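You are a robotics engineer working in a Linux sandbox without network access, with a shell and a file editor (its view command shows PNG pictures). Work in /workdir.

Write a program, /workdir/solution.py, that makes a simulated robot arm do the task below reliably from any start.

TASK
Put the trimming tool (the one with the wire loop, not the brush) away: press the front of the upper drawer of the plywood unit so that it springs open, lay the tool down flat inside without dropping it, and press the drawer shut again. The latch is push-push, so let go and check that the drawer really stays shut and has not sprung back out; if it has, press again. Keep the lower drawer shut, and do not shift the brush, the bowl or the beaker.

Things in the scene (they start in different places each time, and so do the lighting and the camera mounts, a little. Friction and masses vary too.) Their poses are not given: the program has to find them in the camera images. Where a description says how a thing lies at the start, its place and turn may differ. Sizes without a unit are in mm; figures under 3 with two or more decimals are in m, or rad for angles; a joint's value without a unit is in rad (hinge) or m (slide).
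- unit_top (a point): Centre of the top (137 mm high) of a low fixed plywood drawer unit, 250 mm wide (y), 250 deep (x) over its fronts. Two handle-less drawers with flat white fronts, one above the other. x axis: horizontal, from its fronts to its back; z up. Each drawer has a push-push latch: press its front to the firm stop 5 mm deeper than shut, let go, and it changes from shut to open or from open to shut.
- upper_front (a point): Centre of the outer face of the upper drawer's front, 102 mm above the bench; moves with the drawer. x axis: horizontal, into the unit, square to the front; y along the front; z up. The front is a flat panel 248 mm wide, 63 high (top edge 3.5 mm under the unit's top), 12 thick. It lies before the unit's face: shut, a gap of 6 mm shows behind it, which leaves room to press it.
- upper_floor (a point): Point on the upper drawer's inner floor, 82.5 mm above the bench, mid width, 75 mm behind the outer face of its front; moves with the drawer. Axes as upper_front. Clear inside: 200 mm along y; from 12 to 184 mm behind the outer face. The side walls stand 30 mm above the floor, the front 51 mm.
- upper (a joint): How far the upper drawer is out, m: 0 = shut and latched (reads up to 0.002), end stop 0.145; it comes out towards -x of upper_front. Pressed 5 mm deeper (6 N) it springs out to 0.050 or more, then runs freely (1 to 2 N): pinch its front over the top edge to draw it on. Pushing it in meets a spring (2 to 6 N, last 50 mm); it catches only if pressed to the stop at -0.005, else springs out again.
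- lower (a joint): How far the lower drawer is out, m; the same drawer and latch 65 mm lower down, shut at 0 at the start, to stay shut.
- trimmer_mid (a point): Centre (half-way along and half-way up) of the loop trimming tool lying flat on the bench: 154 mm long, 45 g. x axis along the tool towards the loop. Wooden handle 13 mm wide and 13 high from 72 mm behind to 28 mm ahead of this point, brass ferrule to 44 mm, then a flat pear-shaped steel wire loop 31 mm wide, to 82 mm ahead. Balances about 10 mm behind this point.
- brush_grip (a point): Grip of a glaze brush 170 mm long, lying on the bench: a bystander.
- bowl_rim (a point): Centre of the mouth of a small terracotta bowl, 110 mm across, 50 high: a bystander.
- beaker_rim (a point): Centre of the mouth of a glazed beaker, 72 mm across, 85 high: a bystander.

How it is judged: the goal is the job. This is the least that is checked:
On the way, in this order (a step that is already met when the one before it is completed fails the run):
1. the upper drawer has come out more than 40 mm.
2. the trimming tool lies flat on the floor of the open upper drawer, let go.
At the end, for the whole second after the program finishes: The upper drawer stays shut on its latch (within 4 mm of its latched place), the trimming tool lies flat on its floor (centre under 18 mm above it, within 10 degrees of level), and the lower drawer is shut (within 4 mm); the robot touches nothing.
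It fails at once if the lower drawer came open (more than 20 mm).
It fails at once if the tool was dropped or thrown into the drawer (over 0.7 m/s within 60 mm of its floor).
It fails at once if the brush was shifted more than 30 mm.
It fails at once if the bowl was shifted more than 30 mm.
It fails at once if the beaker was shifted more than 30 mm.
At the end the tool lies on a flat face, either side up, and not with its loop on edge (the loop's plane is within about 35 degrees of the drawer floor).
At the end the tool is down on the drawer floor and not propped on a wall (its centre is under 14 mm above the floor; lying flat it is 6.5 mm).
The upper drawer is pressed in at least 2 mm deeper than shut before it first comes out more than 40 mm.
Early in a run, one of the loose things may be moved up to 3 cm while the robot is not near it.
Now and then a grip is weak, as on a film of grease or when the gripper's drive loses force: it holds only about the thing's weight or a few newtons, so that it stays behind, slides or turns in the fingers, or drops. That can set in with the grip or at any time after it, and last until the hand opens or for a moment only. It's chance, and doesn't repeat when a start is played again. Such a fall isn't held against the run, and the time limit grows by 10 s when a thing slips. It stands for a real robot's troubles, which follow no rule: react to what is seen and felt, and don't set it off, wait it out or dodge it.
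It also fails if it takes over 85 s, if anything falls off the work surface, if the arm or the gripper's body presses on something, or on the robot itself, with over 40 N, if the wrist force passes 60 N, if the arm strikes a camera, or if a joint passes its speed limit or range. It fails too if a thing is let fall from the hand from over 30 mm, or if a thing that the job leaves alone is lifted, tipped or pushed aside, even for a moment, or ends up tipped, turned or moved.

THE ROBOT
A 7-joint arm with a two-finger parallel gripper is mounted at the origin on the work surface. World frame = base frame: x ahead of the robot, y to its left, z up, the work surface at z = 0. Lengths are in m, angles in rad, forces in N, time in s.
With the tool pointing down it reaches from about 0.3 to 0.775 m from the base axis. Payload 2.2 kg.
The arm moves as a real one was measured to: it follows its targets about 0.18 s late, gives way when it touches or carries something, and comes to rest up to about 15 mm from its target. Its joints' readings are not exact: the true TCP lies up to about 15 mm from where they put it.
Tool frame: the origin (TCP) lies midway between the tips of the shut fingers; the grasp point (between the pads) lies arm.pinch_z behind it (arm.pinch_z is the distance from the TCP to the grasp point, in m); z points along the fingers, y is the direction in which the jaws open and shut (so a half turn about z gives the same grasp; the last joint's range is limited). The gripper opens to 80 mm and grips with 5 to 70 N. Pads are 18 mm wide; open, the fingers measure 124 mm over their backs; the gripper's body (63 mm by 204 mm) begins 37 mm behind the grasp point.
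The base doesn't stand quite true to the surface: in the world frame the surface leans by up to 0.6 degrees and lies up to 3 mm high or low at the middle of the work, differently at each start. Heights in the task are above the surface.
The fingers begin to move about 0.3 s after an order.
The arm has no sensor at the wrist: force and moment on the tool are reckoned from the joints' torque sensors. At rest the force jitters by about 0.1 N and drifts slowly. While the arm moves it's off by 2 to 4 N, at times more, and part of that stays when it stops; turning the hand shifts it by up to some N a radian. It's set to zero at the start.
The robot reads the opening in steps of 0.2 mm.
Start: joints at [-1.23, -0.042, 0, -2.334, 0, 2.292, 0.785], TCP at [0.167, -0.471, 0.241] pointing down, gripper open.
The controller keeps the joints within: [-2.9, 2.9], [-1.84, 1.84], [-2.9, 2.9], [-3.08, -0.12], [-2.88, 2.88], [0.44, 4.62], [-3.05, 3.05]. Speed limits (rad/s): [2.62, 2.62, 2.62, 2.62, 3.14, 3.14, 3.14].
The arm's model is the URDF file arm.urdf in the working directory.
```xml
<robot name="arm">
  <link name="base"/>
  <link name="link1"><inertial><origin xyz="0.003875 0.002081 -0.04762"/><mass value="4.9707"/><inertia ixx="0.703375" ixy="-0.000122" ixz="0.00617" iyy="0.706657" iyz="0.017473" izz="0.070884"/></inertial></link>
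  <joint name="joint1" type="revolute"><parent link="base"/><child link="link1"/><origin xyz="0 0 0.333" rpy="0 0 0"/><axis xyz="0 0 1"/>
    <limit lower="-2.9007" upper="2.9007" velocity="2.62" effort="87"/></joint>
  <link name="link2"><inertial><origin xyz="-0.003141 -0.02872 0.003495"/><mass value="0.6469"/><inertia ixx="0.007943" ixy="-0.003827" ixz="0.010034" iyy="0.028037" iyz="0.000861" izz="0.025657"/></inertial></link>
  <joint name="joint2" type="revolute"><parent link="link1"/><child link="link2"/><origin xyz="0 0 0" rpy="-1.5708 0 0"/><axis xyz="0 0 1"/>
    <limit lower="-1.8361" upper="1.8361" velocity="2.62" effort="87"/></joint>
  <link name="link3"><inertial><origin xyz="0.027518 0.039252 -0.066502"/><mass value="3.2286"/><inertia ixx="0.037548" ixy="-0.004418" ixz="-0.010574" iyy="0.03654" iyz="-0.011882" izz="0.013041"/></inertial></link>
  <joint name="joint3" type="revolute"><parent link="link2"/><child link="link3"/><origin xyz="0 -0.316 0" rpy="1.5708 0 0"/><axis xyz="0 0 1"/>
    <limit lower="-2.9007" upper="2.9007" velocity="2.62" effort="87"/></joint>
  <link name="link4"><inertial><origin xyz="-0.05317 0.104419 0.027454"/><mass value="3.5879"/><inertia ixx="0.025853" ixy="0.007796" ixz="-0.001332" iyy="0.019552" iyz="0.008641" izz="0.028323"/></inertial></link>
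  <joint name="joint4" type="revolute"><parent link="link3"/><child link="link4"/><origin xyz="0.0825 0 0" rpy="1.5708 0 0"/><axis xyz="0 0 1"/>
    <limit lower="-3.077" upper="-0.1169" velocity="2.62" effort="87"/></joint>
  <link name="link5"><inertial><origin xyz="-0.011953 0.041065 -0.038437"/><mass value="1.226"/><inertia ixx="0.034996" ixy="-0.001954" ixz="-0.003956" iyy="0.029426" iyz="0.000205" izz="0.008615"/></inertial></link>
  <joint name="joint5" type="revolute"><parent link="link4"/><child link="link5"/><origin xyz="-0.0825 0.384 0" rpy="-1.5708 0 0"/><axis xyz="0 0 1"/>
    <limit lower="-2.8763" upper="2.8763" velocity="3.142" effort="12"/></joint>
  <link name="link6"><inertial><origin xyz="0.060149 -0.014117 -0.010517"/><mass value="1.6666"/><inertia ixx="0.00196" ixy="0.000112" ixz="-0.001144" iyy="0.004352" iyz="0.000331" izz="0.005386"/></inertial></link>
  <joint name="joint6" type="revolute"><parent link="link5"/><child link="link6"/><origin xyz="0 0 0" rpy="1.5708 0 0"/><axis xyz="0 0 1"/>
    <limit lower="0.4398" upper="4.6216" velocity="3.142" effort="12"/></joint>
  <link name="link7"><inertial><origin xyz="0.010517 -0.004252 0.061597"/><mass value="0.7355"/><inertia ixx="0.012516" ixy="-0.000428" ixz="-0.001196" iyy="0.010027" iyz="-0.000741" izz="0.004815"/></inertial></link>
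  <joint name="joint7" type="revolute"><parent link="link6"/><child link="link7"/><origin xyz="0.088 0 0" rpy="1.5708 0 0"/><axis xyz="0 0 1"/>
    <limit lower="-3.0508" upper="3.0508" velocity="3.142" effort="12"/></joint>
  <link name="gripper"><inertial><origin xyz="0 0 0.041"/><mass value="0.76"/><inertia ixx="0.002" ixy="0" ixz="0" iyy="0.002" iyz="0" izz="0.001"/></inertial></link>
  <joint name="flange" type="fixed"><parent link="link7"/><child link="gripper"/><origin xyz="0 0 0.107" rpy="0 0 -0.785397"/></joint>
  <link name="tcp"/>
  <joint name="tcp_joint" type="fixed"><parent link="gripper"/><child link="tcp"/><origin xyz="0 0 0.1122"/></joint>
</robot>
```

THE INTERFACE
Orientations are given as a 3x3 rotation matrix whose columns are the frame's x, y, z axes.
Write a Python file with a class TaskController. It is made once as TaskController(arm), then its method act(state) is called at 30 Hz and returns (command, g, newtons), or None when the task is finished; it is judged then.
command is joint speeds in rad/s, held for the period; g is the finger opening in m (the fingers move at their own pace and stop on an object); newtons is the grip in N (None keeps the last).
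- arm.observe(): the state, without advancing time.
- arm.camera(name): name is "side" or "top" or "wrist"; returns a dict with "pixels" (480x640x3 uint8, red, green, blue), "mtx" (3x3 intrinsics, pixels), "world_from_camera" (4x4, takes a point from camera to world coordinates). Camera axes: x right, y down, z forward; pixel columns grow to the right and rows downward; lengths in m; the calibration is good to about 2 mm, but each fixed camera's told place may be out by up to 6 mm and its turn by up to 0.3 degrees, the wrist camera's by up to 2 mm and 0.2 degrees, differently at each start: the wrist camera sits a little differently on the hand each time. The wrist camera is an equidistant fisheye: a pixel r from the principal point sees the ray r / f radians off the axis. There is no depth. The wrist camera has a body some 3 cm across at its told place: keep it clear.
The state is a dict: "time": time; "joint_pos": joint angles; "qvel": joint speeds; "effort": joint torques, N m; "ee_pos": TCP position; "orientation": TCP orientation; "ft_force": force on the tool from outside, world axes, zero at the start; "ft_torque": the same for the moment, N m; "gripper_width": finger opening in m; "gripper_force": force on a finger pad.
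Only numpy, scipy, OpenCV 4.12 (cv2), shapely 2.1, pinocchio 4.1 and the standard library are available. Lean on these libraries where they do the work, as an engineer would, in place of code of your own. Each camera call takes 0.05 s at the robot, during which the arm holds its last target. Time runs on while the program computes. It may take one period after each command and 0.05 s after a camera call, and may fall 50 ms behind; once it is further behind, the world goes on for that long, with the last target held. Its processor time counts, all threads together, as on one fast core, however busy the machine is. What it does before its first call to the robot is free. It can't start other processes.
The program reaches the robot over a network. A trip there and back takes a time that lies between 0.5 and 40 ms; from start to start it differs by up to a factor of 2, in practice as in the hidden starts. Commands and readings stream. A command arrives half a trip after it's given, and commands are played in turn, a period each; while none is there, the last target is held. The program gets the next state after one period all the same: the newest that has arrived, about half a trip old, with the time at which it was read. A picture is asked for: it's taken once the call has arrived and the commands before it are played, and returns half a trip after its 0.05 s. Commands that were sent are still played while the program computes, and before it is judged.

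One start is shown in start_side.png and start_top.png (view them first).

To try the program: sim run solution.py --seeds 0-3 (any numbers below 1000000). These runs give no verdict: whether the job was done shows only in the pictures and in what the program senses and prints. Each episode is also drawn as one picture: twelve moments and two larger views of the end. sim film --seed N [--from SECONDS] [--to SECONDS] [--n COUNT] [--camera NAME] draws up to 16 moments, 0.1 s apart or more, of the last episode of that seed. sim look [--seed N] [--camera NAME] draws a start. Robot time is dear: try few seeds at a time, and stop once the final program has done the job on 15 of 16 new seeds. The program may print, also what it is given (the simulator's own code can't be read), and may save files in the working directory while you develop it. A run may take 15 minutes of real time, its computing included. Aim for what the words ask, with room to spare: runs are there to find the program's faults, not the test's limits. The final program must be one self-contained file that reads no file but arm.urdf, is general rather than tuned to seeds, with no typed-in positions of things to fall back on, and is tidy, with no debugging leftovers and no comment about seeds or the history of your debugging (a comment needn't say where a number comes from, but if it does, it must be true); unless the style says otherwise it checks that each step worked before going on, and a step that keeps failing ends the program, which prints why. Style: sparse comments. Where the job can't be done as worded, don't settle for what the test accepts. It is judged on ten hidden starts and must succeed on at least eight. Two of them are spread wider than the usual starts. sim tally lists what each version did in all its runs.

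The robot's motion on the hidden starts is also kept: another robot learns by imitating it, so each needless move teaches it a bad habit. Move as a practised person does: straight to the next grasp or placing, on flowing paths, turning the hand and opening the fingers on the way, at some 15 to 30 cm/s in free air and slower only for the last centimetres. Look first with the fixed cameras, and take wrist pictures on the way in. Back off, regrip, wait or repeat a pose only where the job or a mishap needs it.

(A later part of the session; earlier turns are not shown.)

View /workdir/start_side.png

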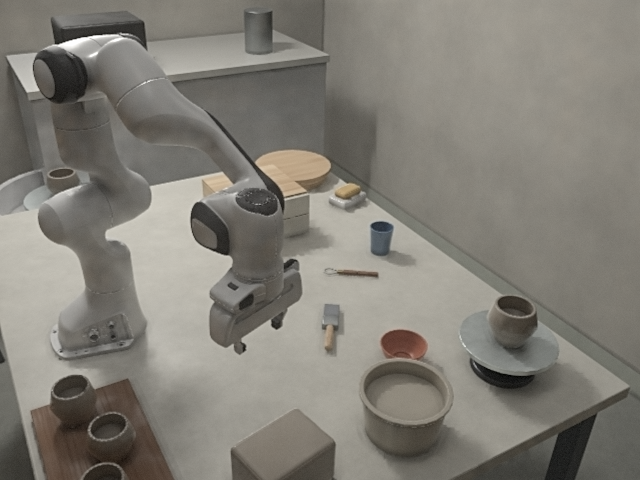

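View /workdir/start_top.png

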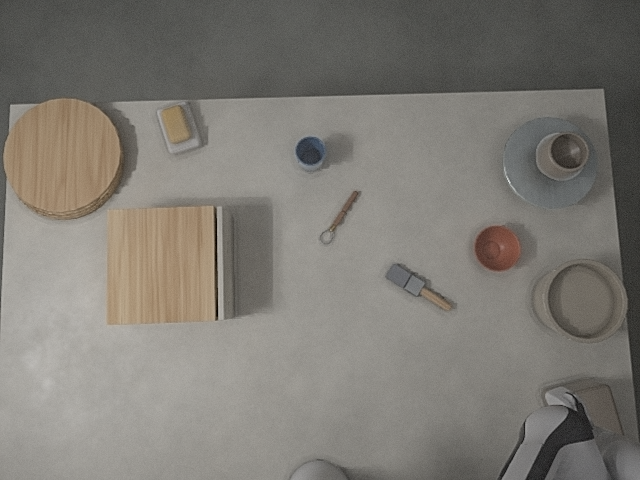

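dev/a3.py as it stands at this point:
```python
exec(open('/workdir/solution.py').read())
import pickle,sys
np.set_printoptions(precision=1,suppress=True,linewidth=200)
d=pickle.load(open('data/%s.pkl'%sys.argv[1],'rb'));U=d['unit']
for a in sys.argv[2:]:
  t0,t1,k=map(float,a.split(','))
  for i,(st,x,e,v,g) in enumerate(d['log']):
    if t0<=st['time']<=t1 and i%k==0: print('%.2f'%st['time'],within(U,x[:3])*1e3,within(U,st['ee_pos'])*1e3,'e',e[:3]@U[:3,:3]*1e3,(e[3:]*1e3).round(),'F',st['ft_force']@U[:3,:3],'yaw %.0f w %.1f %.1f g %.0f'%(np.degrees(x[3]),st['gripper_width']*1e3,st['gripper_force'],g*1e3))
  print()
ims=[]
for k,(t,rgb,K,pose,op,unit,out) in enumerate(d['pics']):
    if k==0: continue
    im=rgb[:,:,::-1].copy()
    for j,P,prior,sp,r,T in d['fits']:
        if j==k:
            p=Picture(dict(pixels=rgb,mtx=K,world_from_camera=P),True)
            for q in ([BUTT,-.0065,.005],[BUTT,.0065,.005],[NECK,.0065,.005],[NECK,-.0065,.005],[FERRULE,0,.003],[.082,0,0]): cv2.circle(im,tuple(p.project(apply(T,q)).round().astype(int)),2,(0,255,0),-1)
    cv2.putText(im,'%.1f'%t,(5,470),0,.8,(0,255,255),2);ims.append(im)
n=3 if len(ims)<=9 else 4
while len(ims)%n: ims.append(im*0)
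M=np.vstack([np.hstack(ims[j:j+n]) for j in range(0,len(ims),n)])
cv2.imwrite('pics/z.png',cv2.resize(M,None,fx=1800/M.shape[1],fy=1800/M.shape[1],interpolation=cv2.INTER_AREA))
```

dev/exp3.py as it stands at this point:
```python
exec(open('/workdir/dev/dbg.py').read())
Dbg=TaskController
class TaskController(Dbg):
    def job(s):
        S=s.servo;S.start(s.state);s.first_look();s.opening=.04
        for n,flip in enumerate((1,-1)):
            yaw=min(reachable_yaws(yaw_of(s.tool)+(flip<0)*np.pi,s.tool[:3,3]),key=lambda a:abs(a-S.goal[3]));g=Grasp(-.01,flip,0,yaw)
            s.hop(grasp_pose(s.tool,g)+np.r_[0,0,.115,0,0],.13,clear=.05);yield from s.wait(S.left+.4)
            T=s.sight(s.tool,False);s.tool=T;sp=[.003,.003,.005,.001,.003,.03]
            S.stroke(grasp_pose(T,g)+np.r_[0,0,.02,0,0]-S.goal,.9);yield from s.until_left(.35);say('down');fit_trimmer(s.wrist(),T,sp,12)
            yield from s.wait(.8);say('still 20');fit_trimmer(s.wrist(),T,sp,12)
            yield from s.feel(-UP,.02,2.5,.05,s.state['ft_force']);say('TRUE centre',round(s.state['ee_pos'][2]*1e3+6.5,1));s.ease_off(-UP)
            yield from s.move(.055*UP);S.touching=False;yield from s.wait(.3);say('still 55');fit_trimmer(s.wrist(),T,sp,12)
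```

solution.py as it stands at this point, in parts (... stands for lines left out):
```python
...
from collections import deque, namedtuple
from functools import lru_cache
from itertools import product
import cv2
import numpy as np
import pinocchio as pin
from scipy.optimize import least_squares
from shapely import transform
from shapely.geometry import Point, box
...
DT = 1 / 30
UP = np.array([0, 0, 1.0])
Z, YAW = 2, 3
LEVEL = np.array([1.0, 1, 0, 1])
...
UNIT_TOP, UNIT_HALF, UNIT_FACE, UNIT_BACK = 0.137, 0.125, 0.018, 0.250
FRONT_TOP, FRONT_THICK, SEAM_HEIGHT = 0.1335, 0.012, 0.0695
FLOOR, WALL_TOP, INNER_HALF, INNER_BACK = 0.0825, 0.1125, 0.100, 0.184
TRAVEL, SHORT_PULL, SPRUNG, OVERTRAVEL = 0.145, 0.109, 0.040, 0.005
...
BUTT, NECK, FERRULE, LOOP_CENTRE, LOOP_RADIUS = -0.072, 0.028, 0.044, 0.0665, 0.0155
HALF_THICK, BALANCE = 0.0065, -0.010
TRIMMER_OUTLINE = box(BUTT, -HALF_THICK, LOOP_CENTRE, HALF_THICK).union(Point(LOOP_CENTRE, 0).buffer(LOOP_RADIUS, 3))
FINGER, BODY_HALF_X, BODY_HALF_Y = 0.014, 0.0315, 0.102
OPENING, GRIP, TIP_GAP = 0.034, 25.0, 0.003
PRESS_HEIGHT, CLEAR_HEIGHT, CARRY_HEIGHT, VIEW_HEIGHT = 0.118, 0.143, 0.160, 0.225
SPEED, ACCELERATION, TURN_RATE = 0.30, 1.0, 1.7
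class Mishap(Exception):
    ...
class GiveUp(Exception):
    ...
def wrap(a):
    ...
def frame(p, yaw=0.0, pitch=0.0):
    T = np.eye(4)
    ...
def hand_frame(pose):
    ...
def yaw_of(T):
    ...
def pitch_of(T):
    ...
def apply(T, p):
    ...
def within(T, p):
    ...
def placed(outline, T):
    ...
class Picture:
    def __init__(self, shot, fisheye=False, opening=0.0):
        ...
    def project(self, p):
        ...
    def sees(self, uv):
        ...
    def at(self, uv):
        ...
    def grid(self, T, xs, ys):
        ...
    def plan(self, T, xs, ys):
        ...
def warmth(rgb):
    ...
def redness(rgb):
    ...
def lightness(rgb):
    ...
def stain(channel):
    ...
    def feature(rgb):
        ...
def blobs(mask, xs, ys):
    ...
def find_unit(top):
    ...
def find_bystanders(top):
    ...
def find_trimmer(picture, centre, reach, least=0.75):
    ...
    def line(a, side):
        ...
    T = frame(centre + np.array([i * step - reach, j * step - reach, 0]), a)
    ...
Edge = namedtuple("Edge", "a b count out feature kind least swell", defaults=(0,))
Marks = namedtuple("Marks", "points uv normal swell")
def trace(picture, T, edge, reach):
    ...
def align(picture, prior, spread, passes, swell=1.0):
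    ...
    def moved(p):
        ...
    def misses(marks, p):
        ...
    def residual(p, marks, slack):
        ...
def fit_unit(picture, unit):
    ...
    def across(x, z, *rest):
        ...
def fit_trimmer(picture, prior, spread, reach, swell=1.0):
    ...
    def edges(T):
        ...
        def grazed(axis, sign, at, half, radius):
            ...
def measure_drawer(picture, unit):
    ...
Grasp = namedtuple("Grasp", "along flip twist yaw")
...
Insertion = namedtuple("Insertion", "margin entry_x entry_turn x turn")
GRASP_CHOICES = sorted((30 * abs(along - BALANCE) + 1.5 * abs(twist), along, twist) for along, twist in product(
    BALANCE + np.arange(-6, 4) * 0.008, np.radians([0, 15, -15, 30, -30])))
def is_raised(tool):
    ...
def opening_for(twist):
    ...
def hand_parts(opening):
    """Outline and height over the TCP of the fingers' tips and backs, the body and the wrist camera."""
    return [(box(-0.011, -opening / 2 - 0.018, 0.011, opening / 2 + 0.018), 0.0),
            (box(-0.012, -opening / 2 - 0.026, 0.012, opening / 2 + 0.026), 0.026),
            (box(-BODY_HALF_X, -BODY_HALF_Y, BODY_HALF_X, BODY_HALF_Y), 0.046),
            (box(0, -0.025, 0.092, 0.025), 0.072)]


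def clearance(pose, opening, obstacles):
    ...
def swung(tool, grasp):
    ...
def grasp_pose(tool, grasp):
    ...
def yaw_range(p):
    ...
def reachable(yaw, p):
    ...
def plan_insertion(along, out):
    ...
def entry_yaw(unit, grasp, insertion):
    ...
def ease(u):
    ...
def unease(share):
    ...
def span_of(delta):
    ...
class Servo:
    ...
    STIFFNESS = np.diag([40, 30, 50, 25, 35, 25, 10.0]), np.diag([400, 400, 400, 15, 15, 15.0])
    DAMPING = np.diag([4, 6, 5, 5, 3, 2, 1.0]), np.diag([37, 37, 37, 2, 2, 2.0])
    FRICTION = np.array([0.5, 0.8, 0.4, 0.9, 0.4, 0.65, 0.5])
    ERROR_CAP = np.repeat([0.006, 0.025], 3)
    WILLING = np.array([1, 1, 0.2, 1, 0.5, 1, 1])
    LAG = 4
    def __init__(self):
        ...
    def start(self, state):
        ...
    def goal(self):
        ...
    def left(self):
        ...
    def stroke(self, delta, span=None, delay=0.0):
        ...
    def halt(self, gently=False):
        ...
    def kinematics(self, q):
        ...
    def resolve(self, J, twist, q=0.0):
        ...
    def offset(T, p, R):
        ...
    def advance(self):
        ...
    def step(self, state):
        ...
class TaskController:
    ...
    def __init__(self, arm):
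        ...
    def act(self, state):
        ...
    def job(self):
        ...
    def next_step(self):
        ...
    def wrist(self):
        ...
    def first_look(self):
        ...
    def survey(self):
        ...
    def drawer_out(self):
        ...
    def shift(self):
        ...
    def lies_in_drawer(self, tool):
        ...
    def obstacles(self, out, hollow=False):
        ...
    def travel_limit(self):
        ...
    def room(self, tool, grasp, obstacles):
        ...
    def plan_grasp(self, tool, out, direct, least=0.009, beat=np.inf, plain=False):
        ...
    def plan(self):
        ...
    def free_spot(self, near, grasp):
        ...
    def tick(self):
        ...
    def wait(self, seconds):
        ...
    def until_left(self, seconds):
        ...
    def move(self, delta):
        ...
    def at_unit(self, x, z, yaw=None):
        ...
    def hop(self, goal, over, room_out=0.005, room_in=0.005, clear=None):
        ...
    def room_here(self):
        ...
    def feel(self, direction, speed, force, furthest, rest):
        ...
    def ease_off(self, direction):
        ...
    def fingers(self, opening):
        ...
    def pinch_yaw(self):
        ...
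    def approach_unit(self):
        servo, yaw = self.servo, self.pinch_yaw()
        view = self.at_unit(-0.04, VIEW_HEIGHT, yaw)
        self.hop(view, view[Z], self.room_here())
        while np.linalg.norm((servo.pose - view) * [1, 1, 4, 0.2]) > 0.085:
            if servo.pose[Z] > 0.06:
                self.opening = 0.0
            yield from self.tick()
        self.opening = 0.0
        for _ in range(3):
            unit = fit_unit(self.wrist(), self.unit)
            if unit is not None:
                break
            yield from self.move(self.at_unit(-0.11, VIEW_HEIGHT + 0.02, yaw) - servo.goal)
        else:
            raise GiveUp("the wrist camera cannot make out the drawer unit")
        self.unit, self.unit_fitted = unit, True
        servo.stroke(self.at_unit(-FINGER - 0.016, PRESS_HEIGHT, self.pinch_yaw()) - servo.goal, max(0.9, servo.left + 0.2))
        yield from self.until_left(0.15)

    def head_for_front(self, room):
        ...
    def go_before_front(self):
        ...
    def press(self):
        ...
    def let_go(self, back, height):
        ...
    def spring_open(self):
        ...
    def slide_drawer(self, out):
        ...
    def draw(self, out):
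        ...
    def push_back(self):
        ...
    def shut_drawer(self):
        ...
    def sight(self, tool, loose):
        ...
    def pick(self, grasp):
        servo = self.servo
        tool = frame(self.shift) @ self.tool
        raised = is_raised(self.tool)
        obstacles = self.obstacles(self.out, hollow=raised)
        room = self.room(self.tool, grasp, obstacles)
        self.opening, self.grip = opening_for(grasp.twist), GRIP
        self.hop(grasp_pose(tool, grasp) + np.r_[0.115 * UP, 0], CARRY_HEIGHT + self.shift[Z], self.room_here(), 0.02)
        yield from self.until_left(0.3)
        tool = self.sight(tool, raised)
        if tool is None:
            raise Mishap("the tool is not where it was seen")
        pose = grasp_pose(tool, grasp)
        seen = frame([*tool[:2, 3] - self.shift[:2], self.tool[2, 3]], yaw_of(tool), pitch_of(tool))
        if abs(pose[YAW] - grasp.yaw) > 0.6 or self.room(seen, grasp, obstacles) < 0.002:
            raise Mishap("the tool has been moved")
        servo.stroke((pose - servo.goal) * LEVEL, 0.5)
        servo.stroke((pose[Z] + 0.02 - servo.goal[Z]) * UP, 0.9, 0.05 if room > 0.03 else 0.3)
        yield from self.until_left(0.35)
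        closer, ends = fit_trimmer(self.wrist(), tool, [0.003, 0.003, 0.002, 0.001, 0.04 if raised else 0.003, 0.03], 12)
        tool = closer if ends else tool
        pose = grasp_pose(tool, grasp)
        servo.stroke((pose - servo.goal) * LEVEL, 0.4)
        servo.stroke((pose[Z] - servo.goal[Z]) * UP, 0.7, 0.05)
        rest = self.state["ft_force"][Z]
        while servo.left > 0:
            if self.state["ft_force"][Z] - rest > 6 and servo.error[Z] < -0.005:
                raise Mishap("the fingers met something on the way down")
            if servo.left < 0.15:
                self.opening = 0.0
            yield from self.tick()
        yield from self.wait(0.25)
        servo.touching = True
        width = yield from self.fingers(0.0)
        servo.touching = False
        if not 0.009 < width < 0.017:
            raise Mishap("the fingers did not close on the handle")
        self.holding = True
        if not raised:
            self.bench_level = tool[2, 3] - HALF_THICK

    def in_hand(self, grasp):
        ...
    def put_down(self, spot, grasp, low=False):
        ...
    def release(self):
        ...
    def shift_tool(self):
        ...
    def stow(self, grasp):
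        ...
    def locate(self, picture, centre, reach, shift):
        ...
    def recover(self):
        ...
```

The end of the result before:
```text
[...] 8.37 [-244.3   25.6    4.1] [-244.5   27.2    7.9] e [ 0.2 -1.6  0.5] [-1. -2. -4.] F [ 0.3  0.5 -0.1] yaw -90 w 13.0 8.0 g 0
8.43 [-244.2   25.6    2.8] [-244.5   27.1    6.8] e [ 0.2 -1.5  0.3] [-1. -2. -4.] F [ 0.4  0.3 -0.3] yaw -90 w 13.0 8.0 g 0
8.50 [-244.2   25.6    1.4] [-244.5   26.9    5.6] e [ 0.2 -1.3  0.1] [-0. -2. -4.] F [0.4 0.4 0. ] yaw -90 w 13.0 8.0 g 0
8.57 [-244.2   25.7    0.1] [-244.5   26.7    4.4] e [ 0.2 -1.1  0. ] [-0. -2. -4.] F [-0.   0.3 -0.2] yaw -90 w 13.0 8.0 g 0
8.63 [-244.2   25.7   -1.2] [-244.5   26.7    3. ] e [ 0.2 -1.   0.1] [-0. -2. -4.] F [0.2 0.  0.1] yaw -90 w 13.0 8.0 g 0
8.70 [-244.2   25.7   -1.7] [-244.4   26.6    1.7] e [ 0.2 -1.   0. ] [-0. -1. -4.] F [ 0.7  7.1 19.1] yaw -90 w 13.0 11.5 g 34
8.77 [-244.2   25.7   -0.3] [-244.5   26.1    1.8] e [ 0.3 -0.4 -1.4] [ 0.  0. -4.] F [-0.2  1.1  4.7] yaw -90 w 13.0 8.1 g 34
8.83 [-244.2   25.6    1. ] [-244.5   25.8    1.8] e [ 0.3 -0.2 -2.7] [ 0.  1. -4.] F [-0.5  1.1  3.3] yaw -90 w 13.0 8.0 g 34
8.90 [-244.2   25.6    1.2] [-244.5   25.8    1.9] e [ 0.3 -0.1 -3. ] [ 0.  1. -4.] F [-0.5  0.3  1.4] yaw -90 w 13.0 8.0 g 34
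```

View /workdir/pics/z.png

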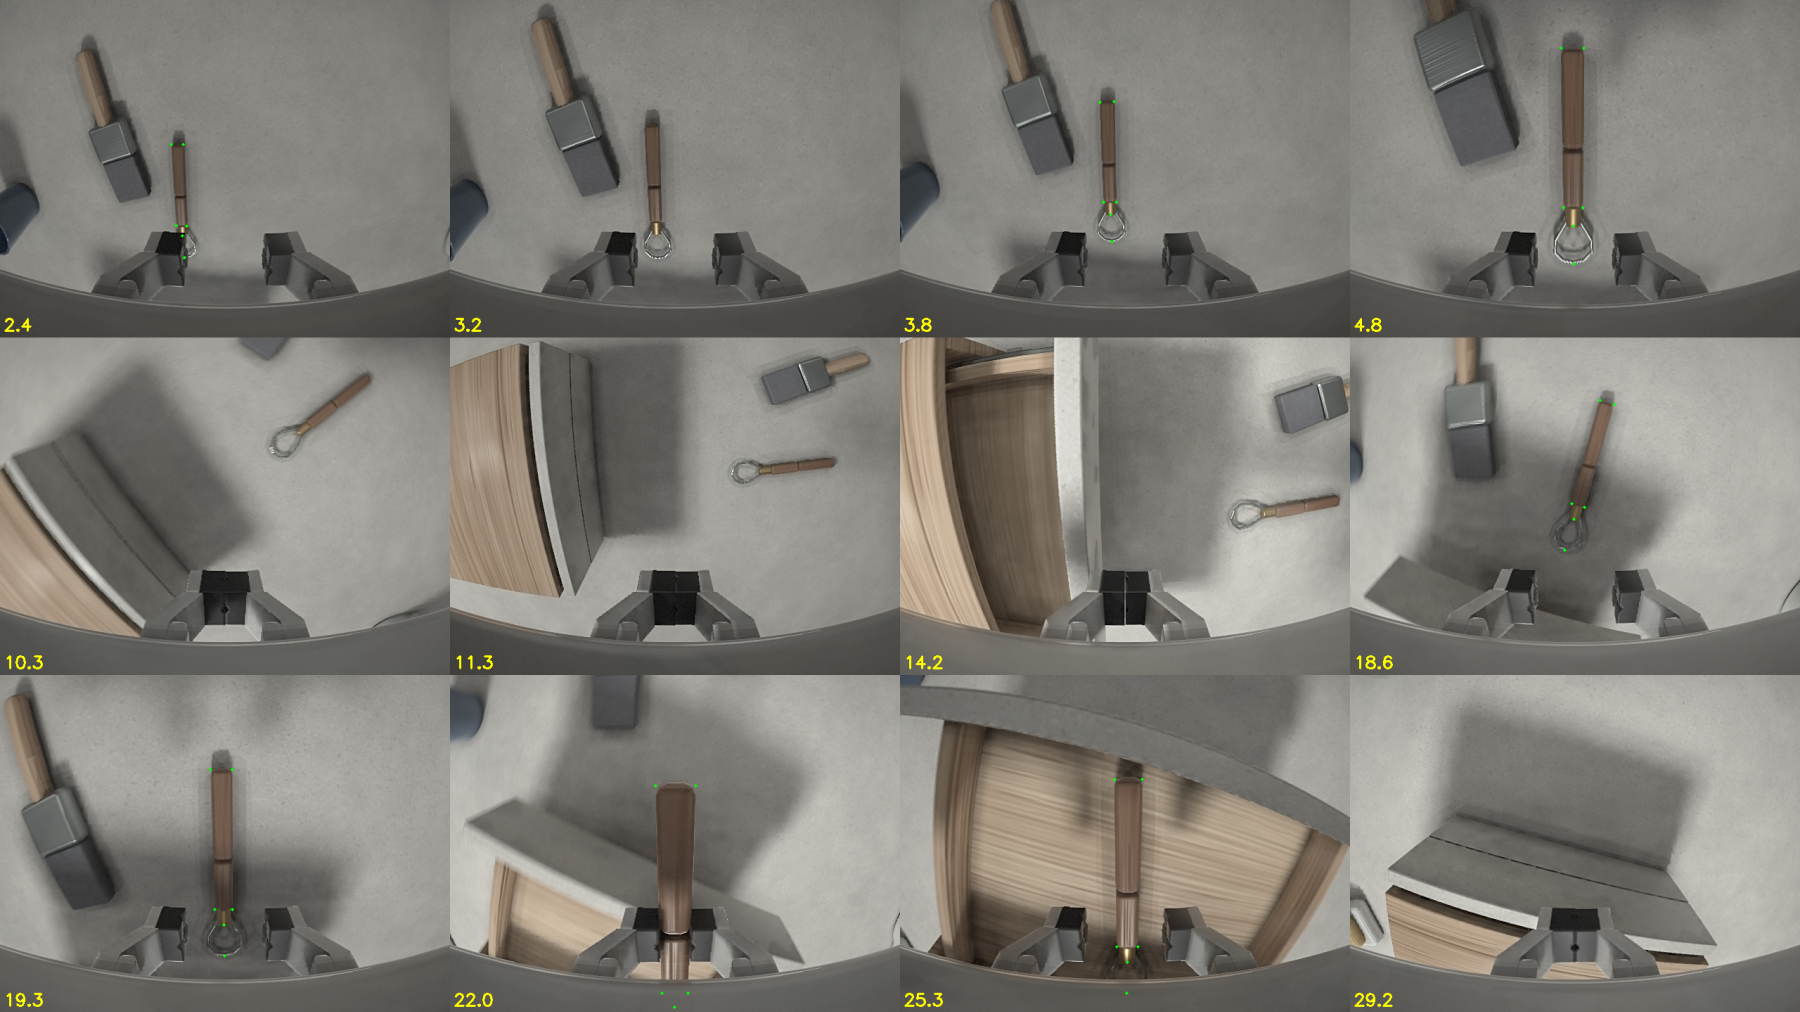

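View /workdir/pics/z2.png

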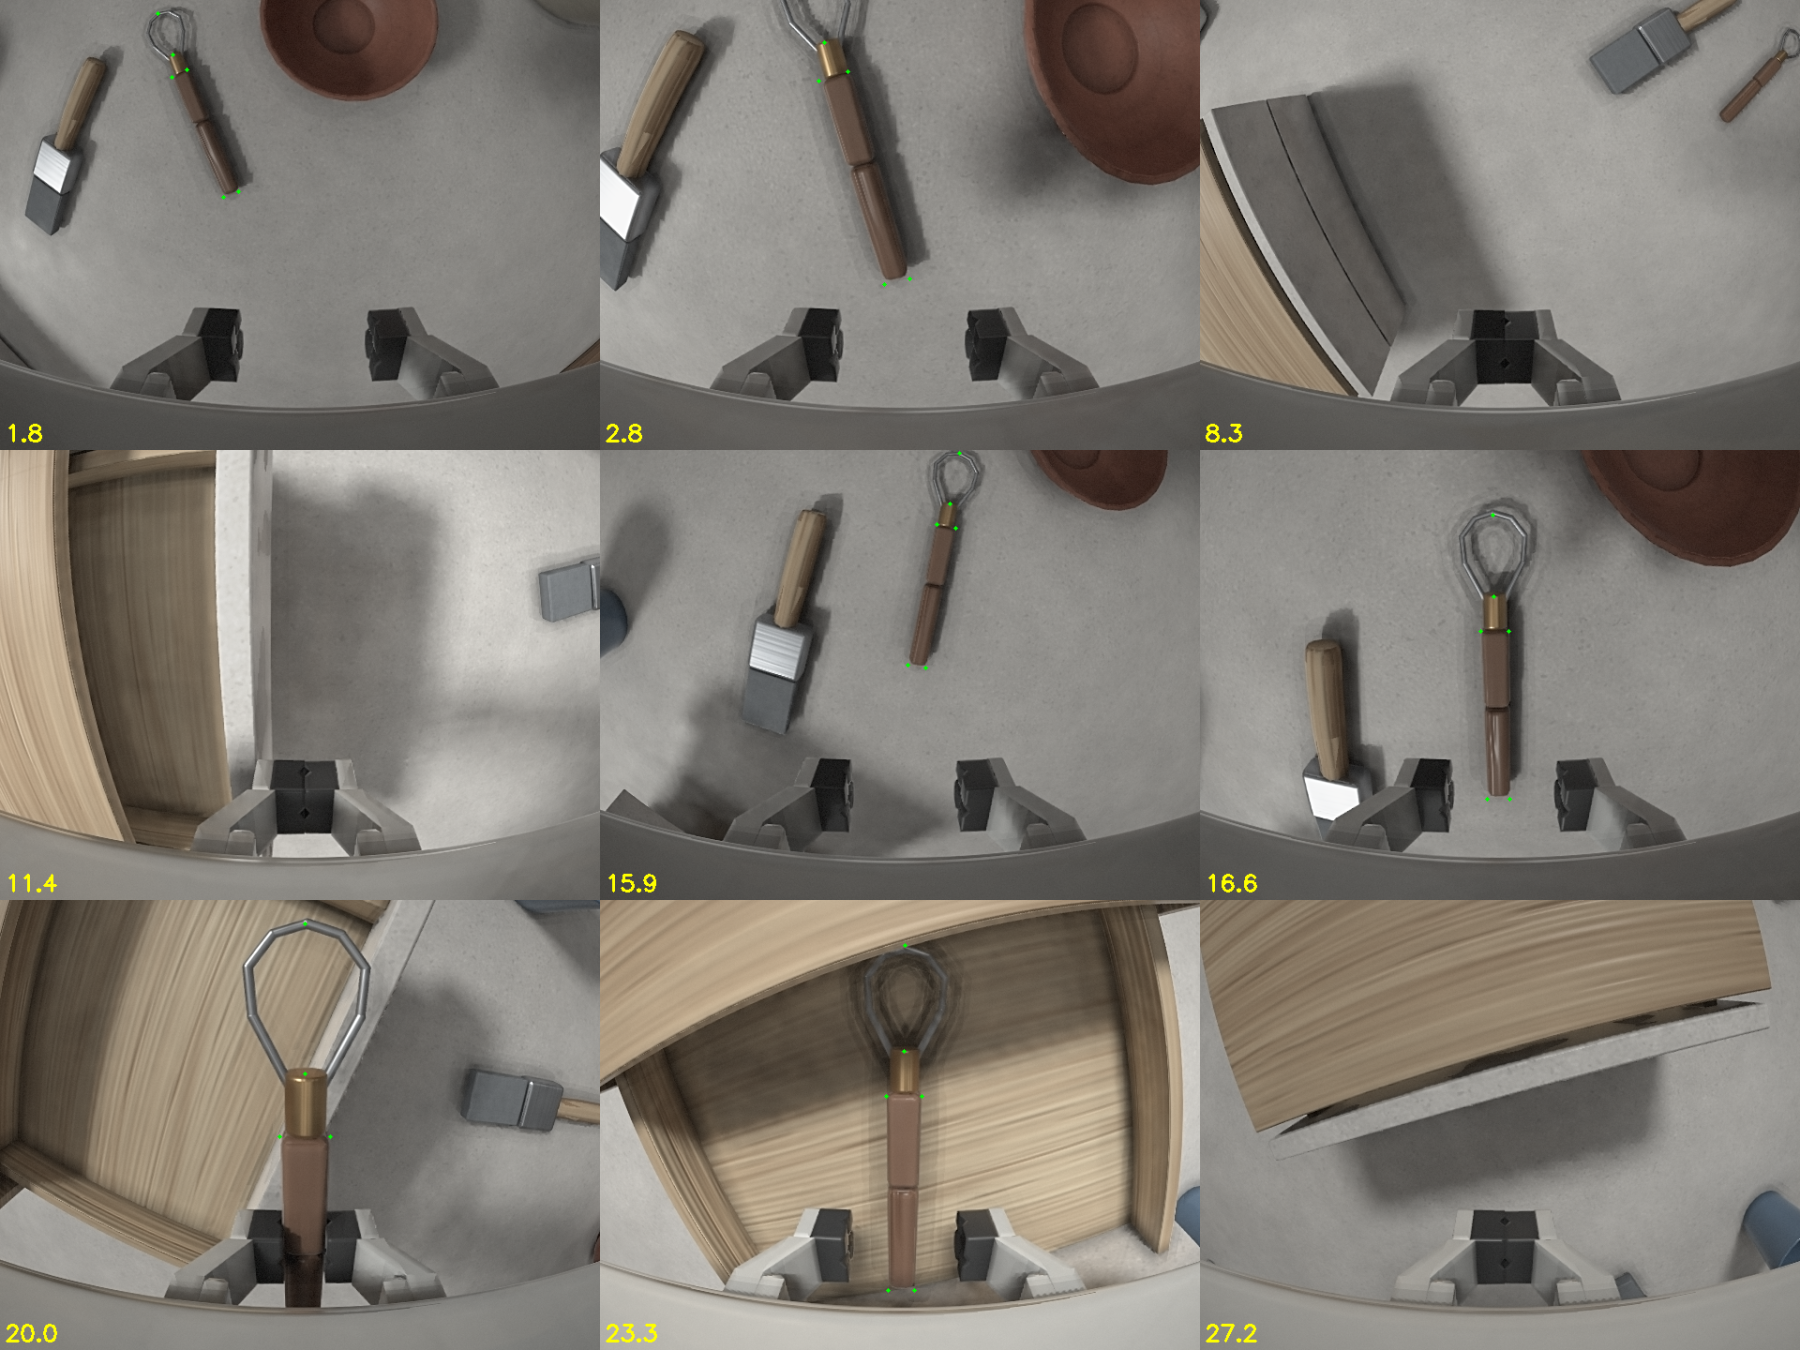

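```bash
cd /workdir; python3 - <<'E'
exec(open('dev/ed.py').read())
rep('''        while np.linalg.norm((servo.pose - view) * [1, 1, 4, 0.2]) > 0.085:''','''        while np.linalg.norm((servo.pose - view)[:3] * [1, 1, 5]) > 0.085 or abs(servo.pose[YAW] - yaw) > 0.15:''')
rep('''        if abs(pose[YAW] - grasp.yaw) > 0.6 or self.room(seen, grasp, obstacles) < 0.002:''','''        moved = np.linalg.norm((seen - self.tool)[:2, 3]) > 0.012 or abs(pose[YAW] - grasp.yaw) > 0.1
        if abs(pose[YAW] - grasp.yaw) > 0.6 or moved and self.room(seen, grasp, obstacles) < 0.003:''')
rep("-opening / 2 - 0.018, 0.011, opening / 2 + 0.018","-opening / 2 - 0.016, 0.011, opening / 2 + 0.016")
save()
E
cat > dev/drop.py <<'E'
exec(open('/workdir/dev/dbg.py').read())
Dbg=TaskController
class TaskController(Dbg):
    done=0;n=0
    def act(s,st):
        r=super().act(st)
        if r is not None and s.holding and not s.done:
            x,y,z=within(s.unit,st['ee_pos'])
            if COND: s.done=1;s.n=7;say('DROP at',np.array([x,y,z])*1e3)
        if s.n and r is not None: s.n-=1;r=(r[0],.02,r[2])
        return r
E
i=0; for c in "z>0.004" "z>0.11" "x>-0.19" "x>-0.125"; do sed "s/COND/$c/" dev/drop.py > dev/drop$i.py; sim run dev/drop$i.py --seeds $((6+i)) > dev/o$i.txt 2>&1; i=$((i+1)); done; cat dev/o[0-3].txt | grep -v -e survey
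```

```text
seed 6: ran (27.18 s, 0.07 s of it while the program computed)
  peaks (forces smoothed over 0.04 s; joint_speed as a share of its limit): {'wrist_N': 14.44, 'joint_speed': 0.33}
  printed:
    3.48 unit [484.1 246.1   0.   86.5  -0. ] [496.3 245.4  10.4  87.2   0.4]
    5.37 feel True at [ -8.    0.3 119.1] F [12.2 -3.3 -2.3]
    6.37 drawer 0.051999999999999866
    8.92 feel True at [-139.3    3.3  116.7] F [-5.7 -3.8  1.5]
    9.38 pick [-10.    1.    0.   18.7] room 127 out 145
    10.75 fit_trimmer [ 469.9 -161.5   16.9   19.2   -0. ] -> [ 471.6 -160.4   17.6   19.2   -0. ] 2
    11.48 fit_trimmer [ 471.6 -160.4   17.6   19.2   -0. ] -> [ 470.  -158.6   17.2   19.4   -0. ] 2
    12.88 gripped [ 461.4 -162.1   13.8] 0.012717 [-0.9  0.2 -0.1]
    13.18 DROP at [-409.9   13.3    5.8]
    13.9 s: the tool slipped out of the fingers; looking again
    14.47 pick [-10.    1.    0.   19.7] room 71 out 145
    15.19 fit_trimmer [452.9 -77.4  16.9  20.1  -0. ] -> [453.8 -76.9  15.9  20.2  -0. ] 2
    15.93 fit_trimmer [453.8 -76.9  15.9  20.2  -0. ] -> [452.4 -74.3  16.5  20.4  -0. ] 2
    17.32 gripped [443.8 -77.8  12.9] 0.012717 [-0.8  0.   0.1]
    18.62 fit_trimmer [10.   0.   3.5  0.  -0. ] -> [10.4 -0.3  3.7 -0.  -0.5] 1
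    21.08 feel True at [-61.5  -0.3  85.9] F [ 1.9 -1.5 -2.9]
    22.02 fit_trimmer [497.3 195.  100.3  70.2  -0. ] -> [498.4 193.9 102.8  69.9  -1.2] 2
    24.48 feel True at [ -5.4  -0.5 120.4] F [14.   0.6 -1.6]
    25.77 drawer 0.0
    25.8 s: the tool is put away and the drawer stays shut
    slow [(0.0, 0.15)]
    saved r_484_246
seed 6 drawn, picture: /workdir/pics/film_44_6.png
1 run
seed 7: ran (40.93 s, 0.06 s of it while the program computed)
  peaks (forces smoothed over 0.04 s; joint_speed as a share of its limit): {'wrist_N': 16.03, 'joint_speed': 0.38}
  printed:
    3.52 unit [548.4 223.3   0.   81.5  -0. ] [560.3 223.6   8.8  82.8   0.2]
    5.38 feel True at [-10.2   0.3 119. ] F [13.1 -2.7 -2. ]
    6.38 drawer 0.049999999999999864
    9.03 feel True at [-138.7    4.   116.2] F [-5.4 -3.4  3.3]
    9.50 pick [-10.   -1.    0.  -18.6] room 62 out 145
    10.63 fit_trimmer [ 590.6 -103.6   15.3  162.1   -0. ] -> [ 589.4 -103.1   14.5  162.1   -0. ] 2
    11.36 fit_trimmer [ 589.4 -103.1   14.5  162.1   -0. ] -> [ 586.6 -101.    12.   162.2    0. ] 2
    12.76 gripped [ 596.7 -104.4    8.9] 0.012874 [-0.6  0.4 -0.5]
    13.59 DROP at [-313.9  -76.7  112.8]
    14.22 fit_trimmer [-10.    0.    3.5 180.   -0. ] -> [-10.    0.    3.5 180.   -0. ] 0
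    14.3 s: the tool slipped out of the fingers; looking again
    17.79 drawer 0.051999999999999866
    17.79 pick [-10.   -1.    0.  -25.1] room 16 out 52
    18.48 fit_trimmer [572.8  46.   15.3 155.2  -0. ] -> [572.   46.3  14.2 155.3  -0. ] 2
    19.45 fit_trimmer [572.   46.3  14.2 155.3  -0. ] -> [569.5  48.2  13.3 155.5  -0. ] 2
    20.81 gripped [579.2  44.5   9.9] 0.012874 [-0.6 -0.5 -0.1]
    22.94 feel True at [-295.1  -58.8   -1.4] F [-0.2 -0.4 -3.3]
    27.21 feel True at [-139.     2.   116.2] F [-5.2 -1.2  2. ]
    27.68 pick [-10.   -1.    0.  -26.2] room 39 out 145
    28.71 fit_trimmer [575.4 -75.5  15.3 154.2  -0. ] -> [574.8 -75.4  14.2 154.4  -0. ] 2
    29.40 fit_trimmer [574.8 -75.4  14.2 154.4  -0. ] -> [572.4 -73.5  12.2 154.6  -0. ] 2
    30.76 gripped [582.2 -78.1   8.9] 0.012874 [-0.7  0.3 -0.2]
    32.09 fit_trimmer [-10.    0.    3.5 180.   -0. ] -> [-12.6   0.9   3.4 180.   -0.3] 1
    34.66 feel True at [-63.    0.1  83.8] F [ 0.2 -0.5 -2.7]
    35.59 fit_trimmer [550.9 173.3  96.3  98.8  -0. ] -> [551.7 174.2  96.4  99.2  -1.7] 1
    38.18 feel True at [ -5.5  -1.6 121. ] F [12.7  0.3 -4.2]
    39.52 drawer 0.0
    39.5 s: the tool is put away and the drawer stays shut
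    slow [(0.0, 0.13), (14.9, 0.1), (17.8, 0.07)]
    saved r_548_223
seed 7 drawn, picture: /workdir/pics/film_45_7.png
1 run
seed 8: ran (23.75 s, 0.07 s of it while the program computed)
  peaks (forces smoothed over 0.04 s; joint_speed as a share of its limit): {'wrist_N': 14.94, 'joint_speed': 0.3}
  printed:
    3.67 unit [542.  257.9   0.   98.5  -0. ] [555.8 258.5   7.   99.9   0.6]
    5.59 feel True at [ -8.1  -0.  118.8] F [12.8  0.1 -0.5]
    6.59 drawer 0.050999999999999865
    9.31 feel True at [-139.9    2.4  117.1] F [-5.3 -2.   1.9]
    9.78 pick [-10.   -1.    0.  -57.9] room 64 out 145
    11.68 fit_trimmer [ 453.5 -236.6   13.5  122.2   -0. ] -> [ 452.9 -235.6   12.9  122.4   -0. ] 2
    12.41 fit_trimmer [ 452.9 -235.6   12.9  122.4   -0. ] -> [ 452.4 -232.3   11.1  122.8    0. ] 2
    13.80 gripped [ 458.6 -241.2    7.7] 0.012874 [-0.7  0.5 -0.1]
    15.80 DROP at [-188.8   53.2  158.1]
    16.03 fit_trimmer [-10.    0.    3.5 180.   -0. ] -> [ -12.2    0.9    3.5 -179.9   -0.1] 1
    16.7 s: the tool slipped out of the fingers; looking again
    18.27 fit_trimmer [556.3 191.6 106.  163.6  -0. ] -> [554.8 193.   97.6 163.6  -4.5] 2
    21.04 feel True at [ -8.4  -2.7 121.5] F [12.  -0.3 -3.3]
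    22.34 drawer 0.0
    22.3 s: the tool is put away and the drawer stays shut
    slow [(0.0, 0.13)]
    saved r_542_258
seed 8 drawn, picture: /workdir/pics/film_46_8.png
1 run
seed 9: ran (22.48 s, 0.07 s of it while the program computed)
  peaks (forces smoothed over 0.04 s; joint_speed as a share of its limit): {'wrist_N': 14.26, 'joint_speed': 0.63}
  printed:
    3.16 unit [514.9 150.5   0.   98.8  -0. ] [520.4 142.6   4.4  99.5   0.9]
    5.08 feel True at [ -6.6   1.5 118.5] F [16.1 -2.9 -1.5]
    6.08 drawer 0.05299999999999987
    8.60 feel True at [-139.9    4.4  118.1] F [-5.5 -2.8  2.5]
    9.05 pick [-10.   -1.    0.   85.9] room 20 out 145
    10.28 fit_trimmer [ 519.8 -127.9   10.9  -93.2    0. ] -> [ 520.3 -126.7   14.2  -93.2   -0. ] 2
    11.22 fit_trimmer [ 520.3 -126.7   14.2  -93.2   -0. ] -> [ 518.6 -123.6   13.7  -93.2   -0. ] 2
    12.60 gripped [ 519.1 -114.2   10.8] 0.012717 [ 0.1  0.5 -0.6]
    14.63 DROP at [-124.1   13.8  160.3]
    14.77 fit_trimmer [-10.    0.    3.5 180.   -0. ] -> [  -7.9   -0.7    3.4 -179.8   -0.6] 1
    15.4 s: the tool slipped out of the fingers; looking again
    17.11 fit_trimmer [526.3  77.3 103.4 159.7  -0. ] -> [525.6  77.9  98.8 159.3   3.1] 2
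    19.79 feel True at [ -8.3  -4.4 121.6] F [12.1  3.2 -2.9]
    21.09 drawer 0.0
    21.1 s: the tool is put away and the drawer stays shut
    slow [(0.0, 0.13)]
    saved r_515_151
seed 9 drawn, picture: /workdir/pics/film_47_9.png
1 run
```

```bash
cd /workdir; python3 dev/a3.py r_542_258; cp pics/z.png pics/z2.png; python3 dev/a3.py r_548_223
```

View /workdir/pics/z.png

View /workdir/pics/z2.png

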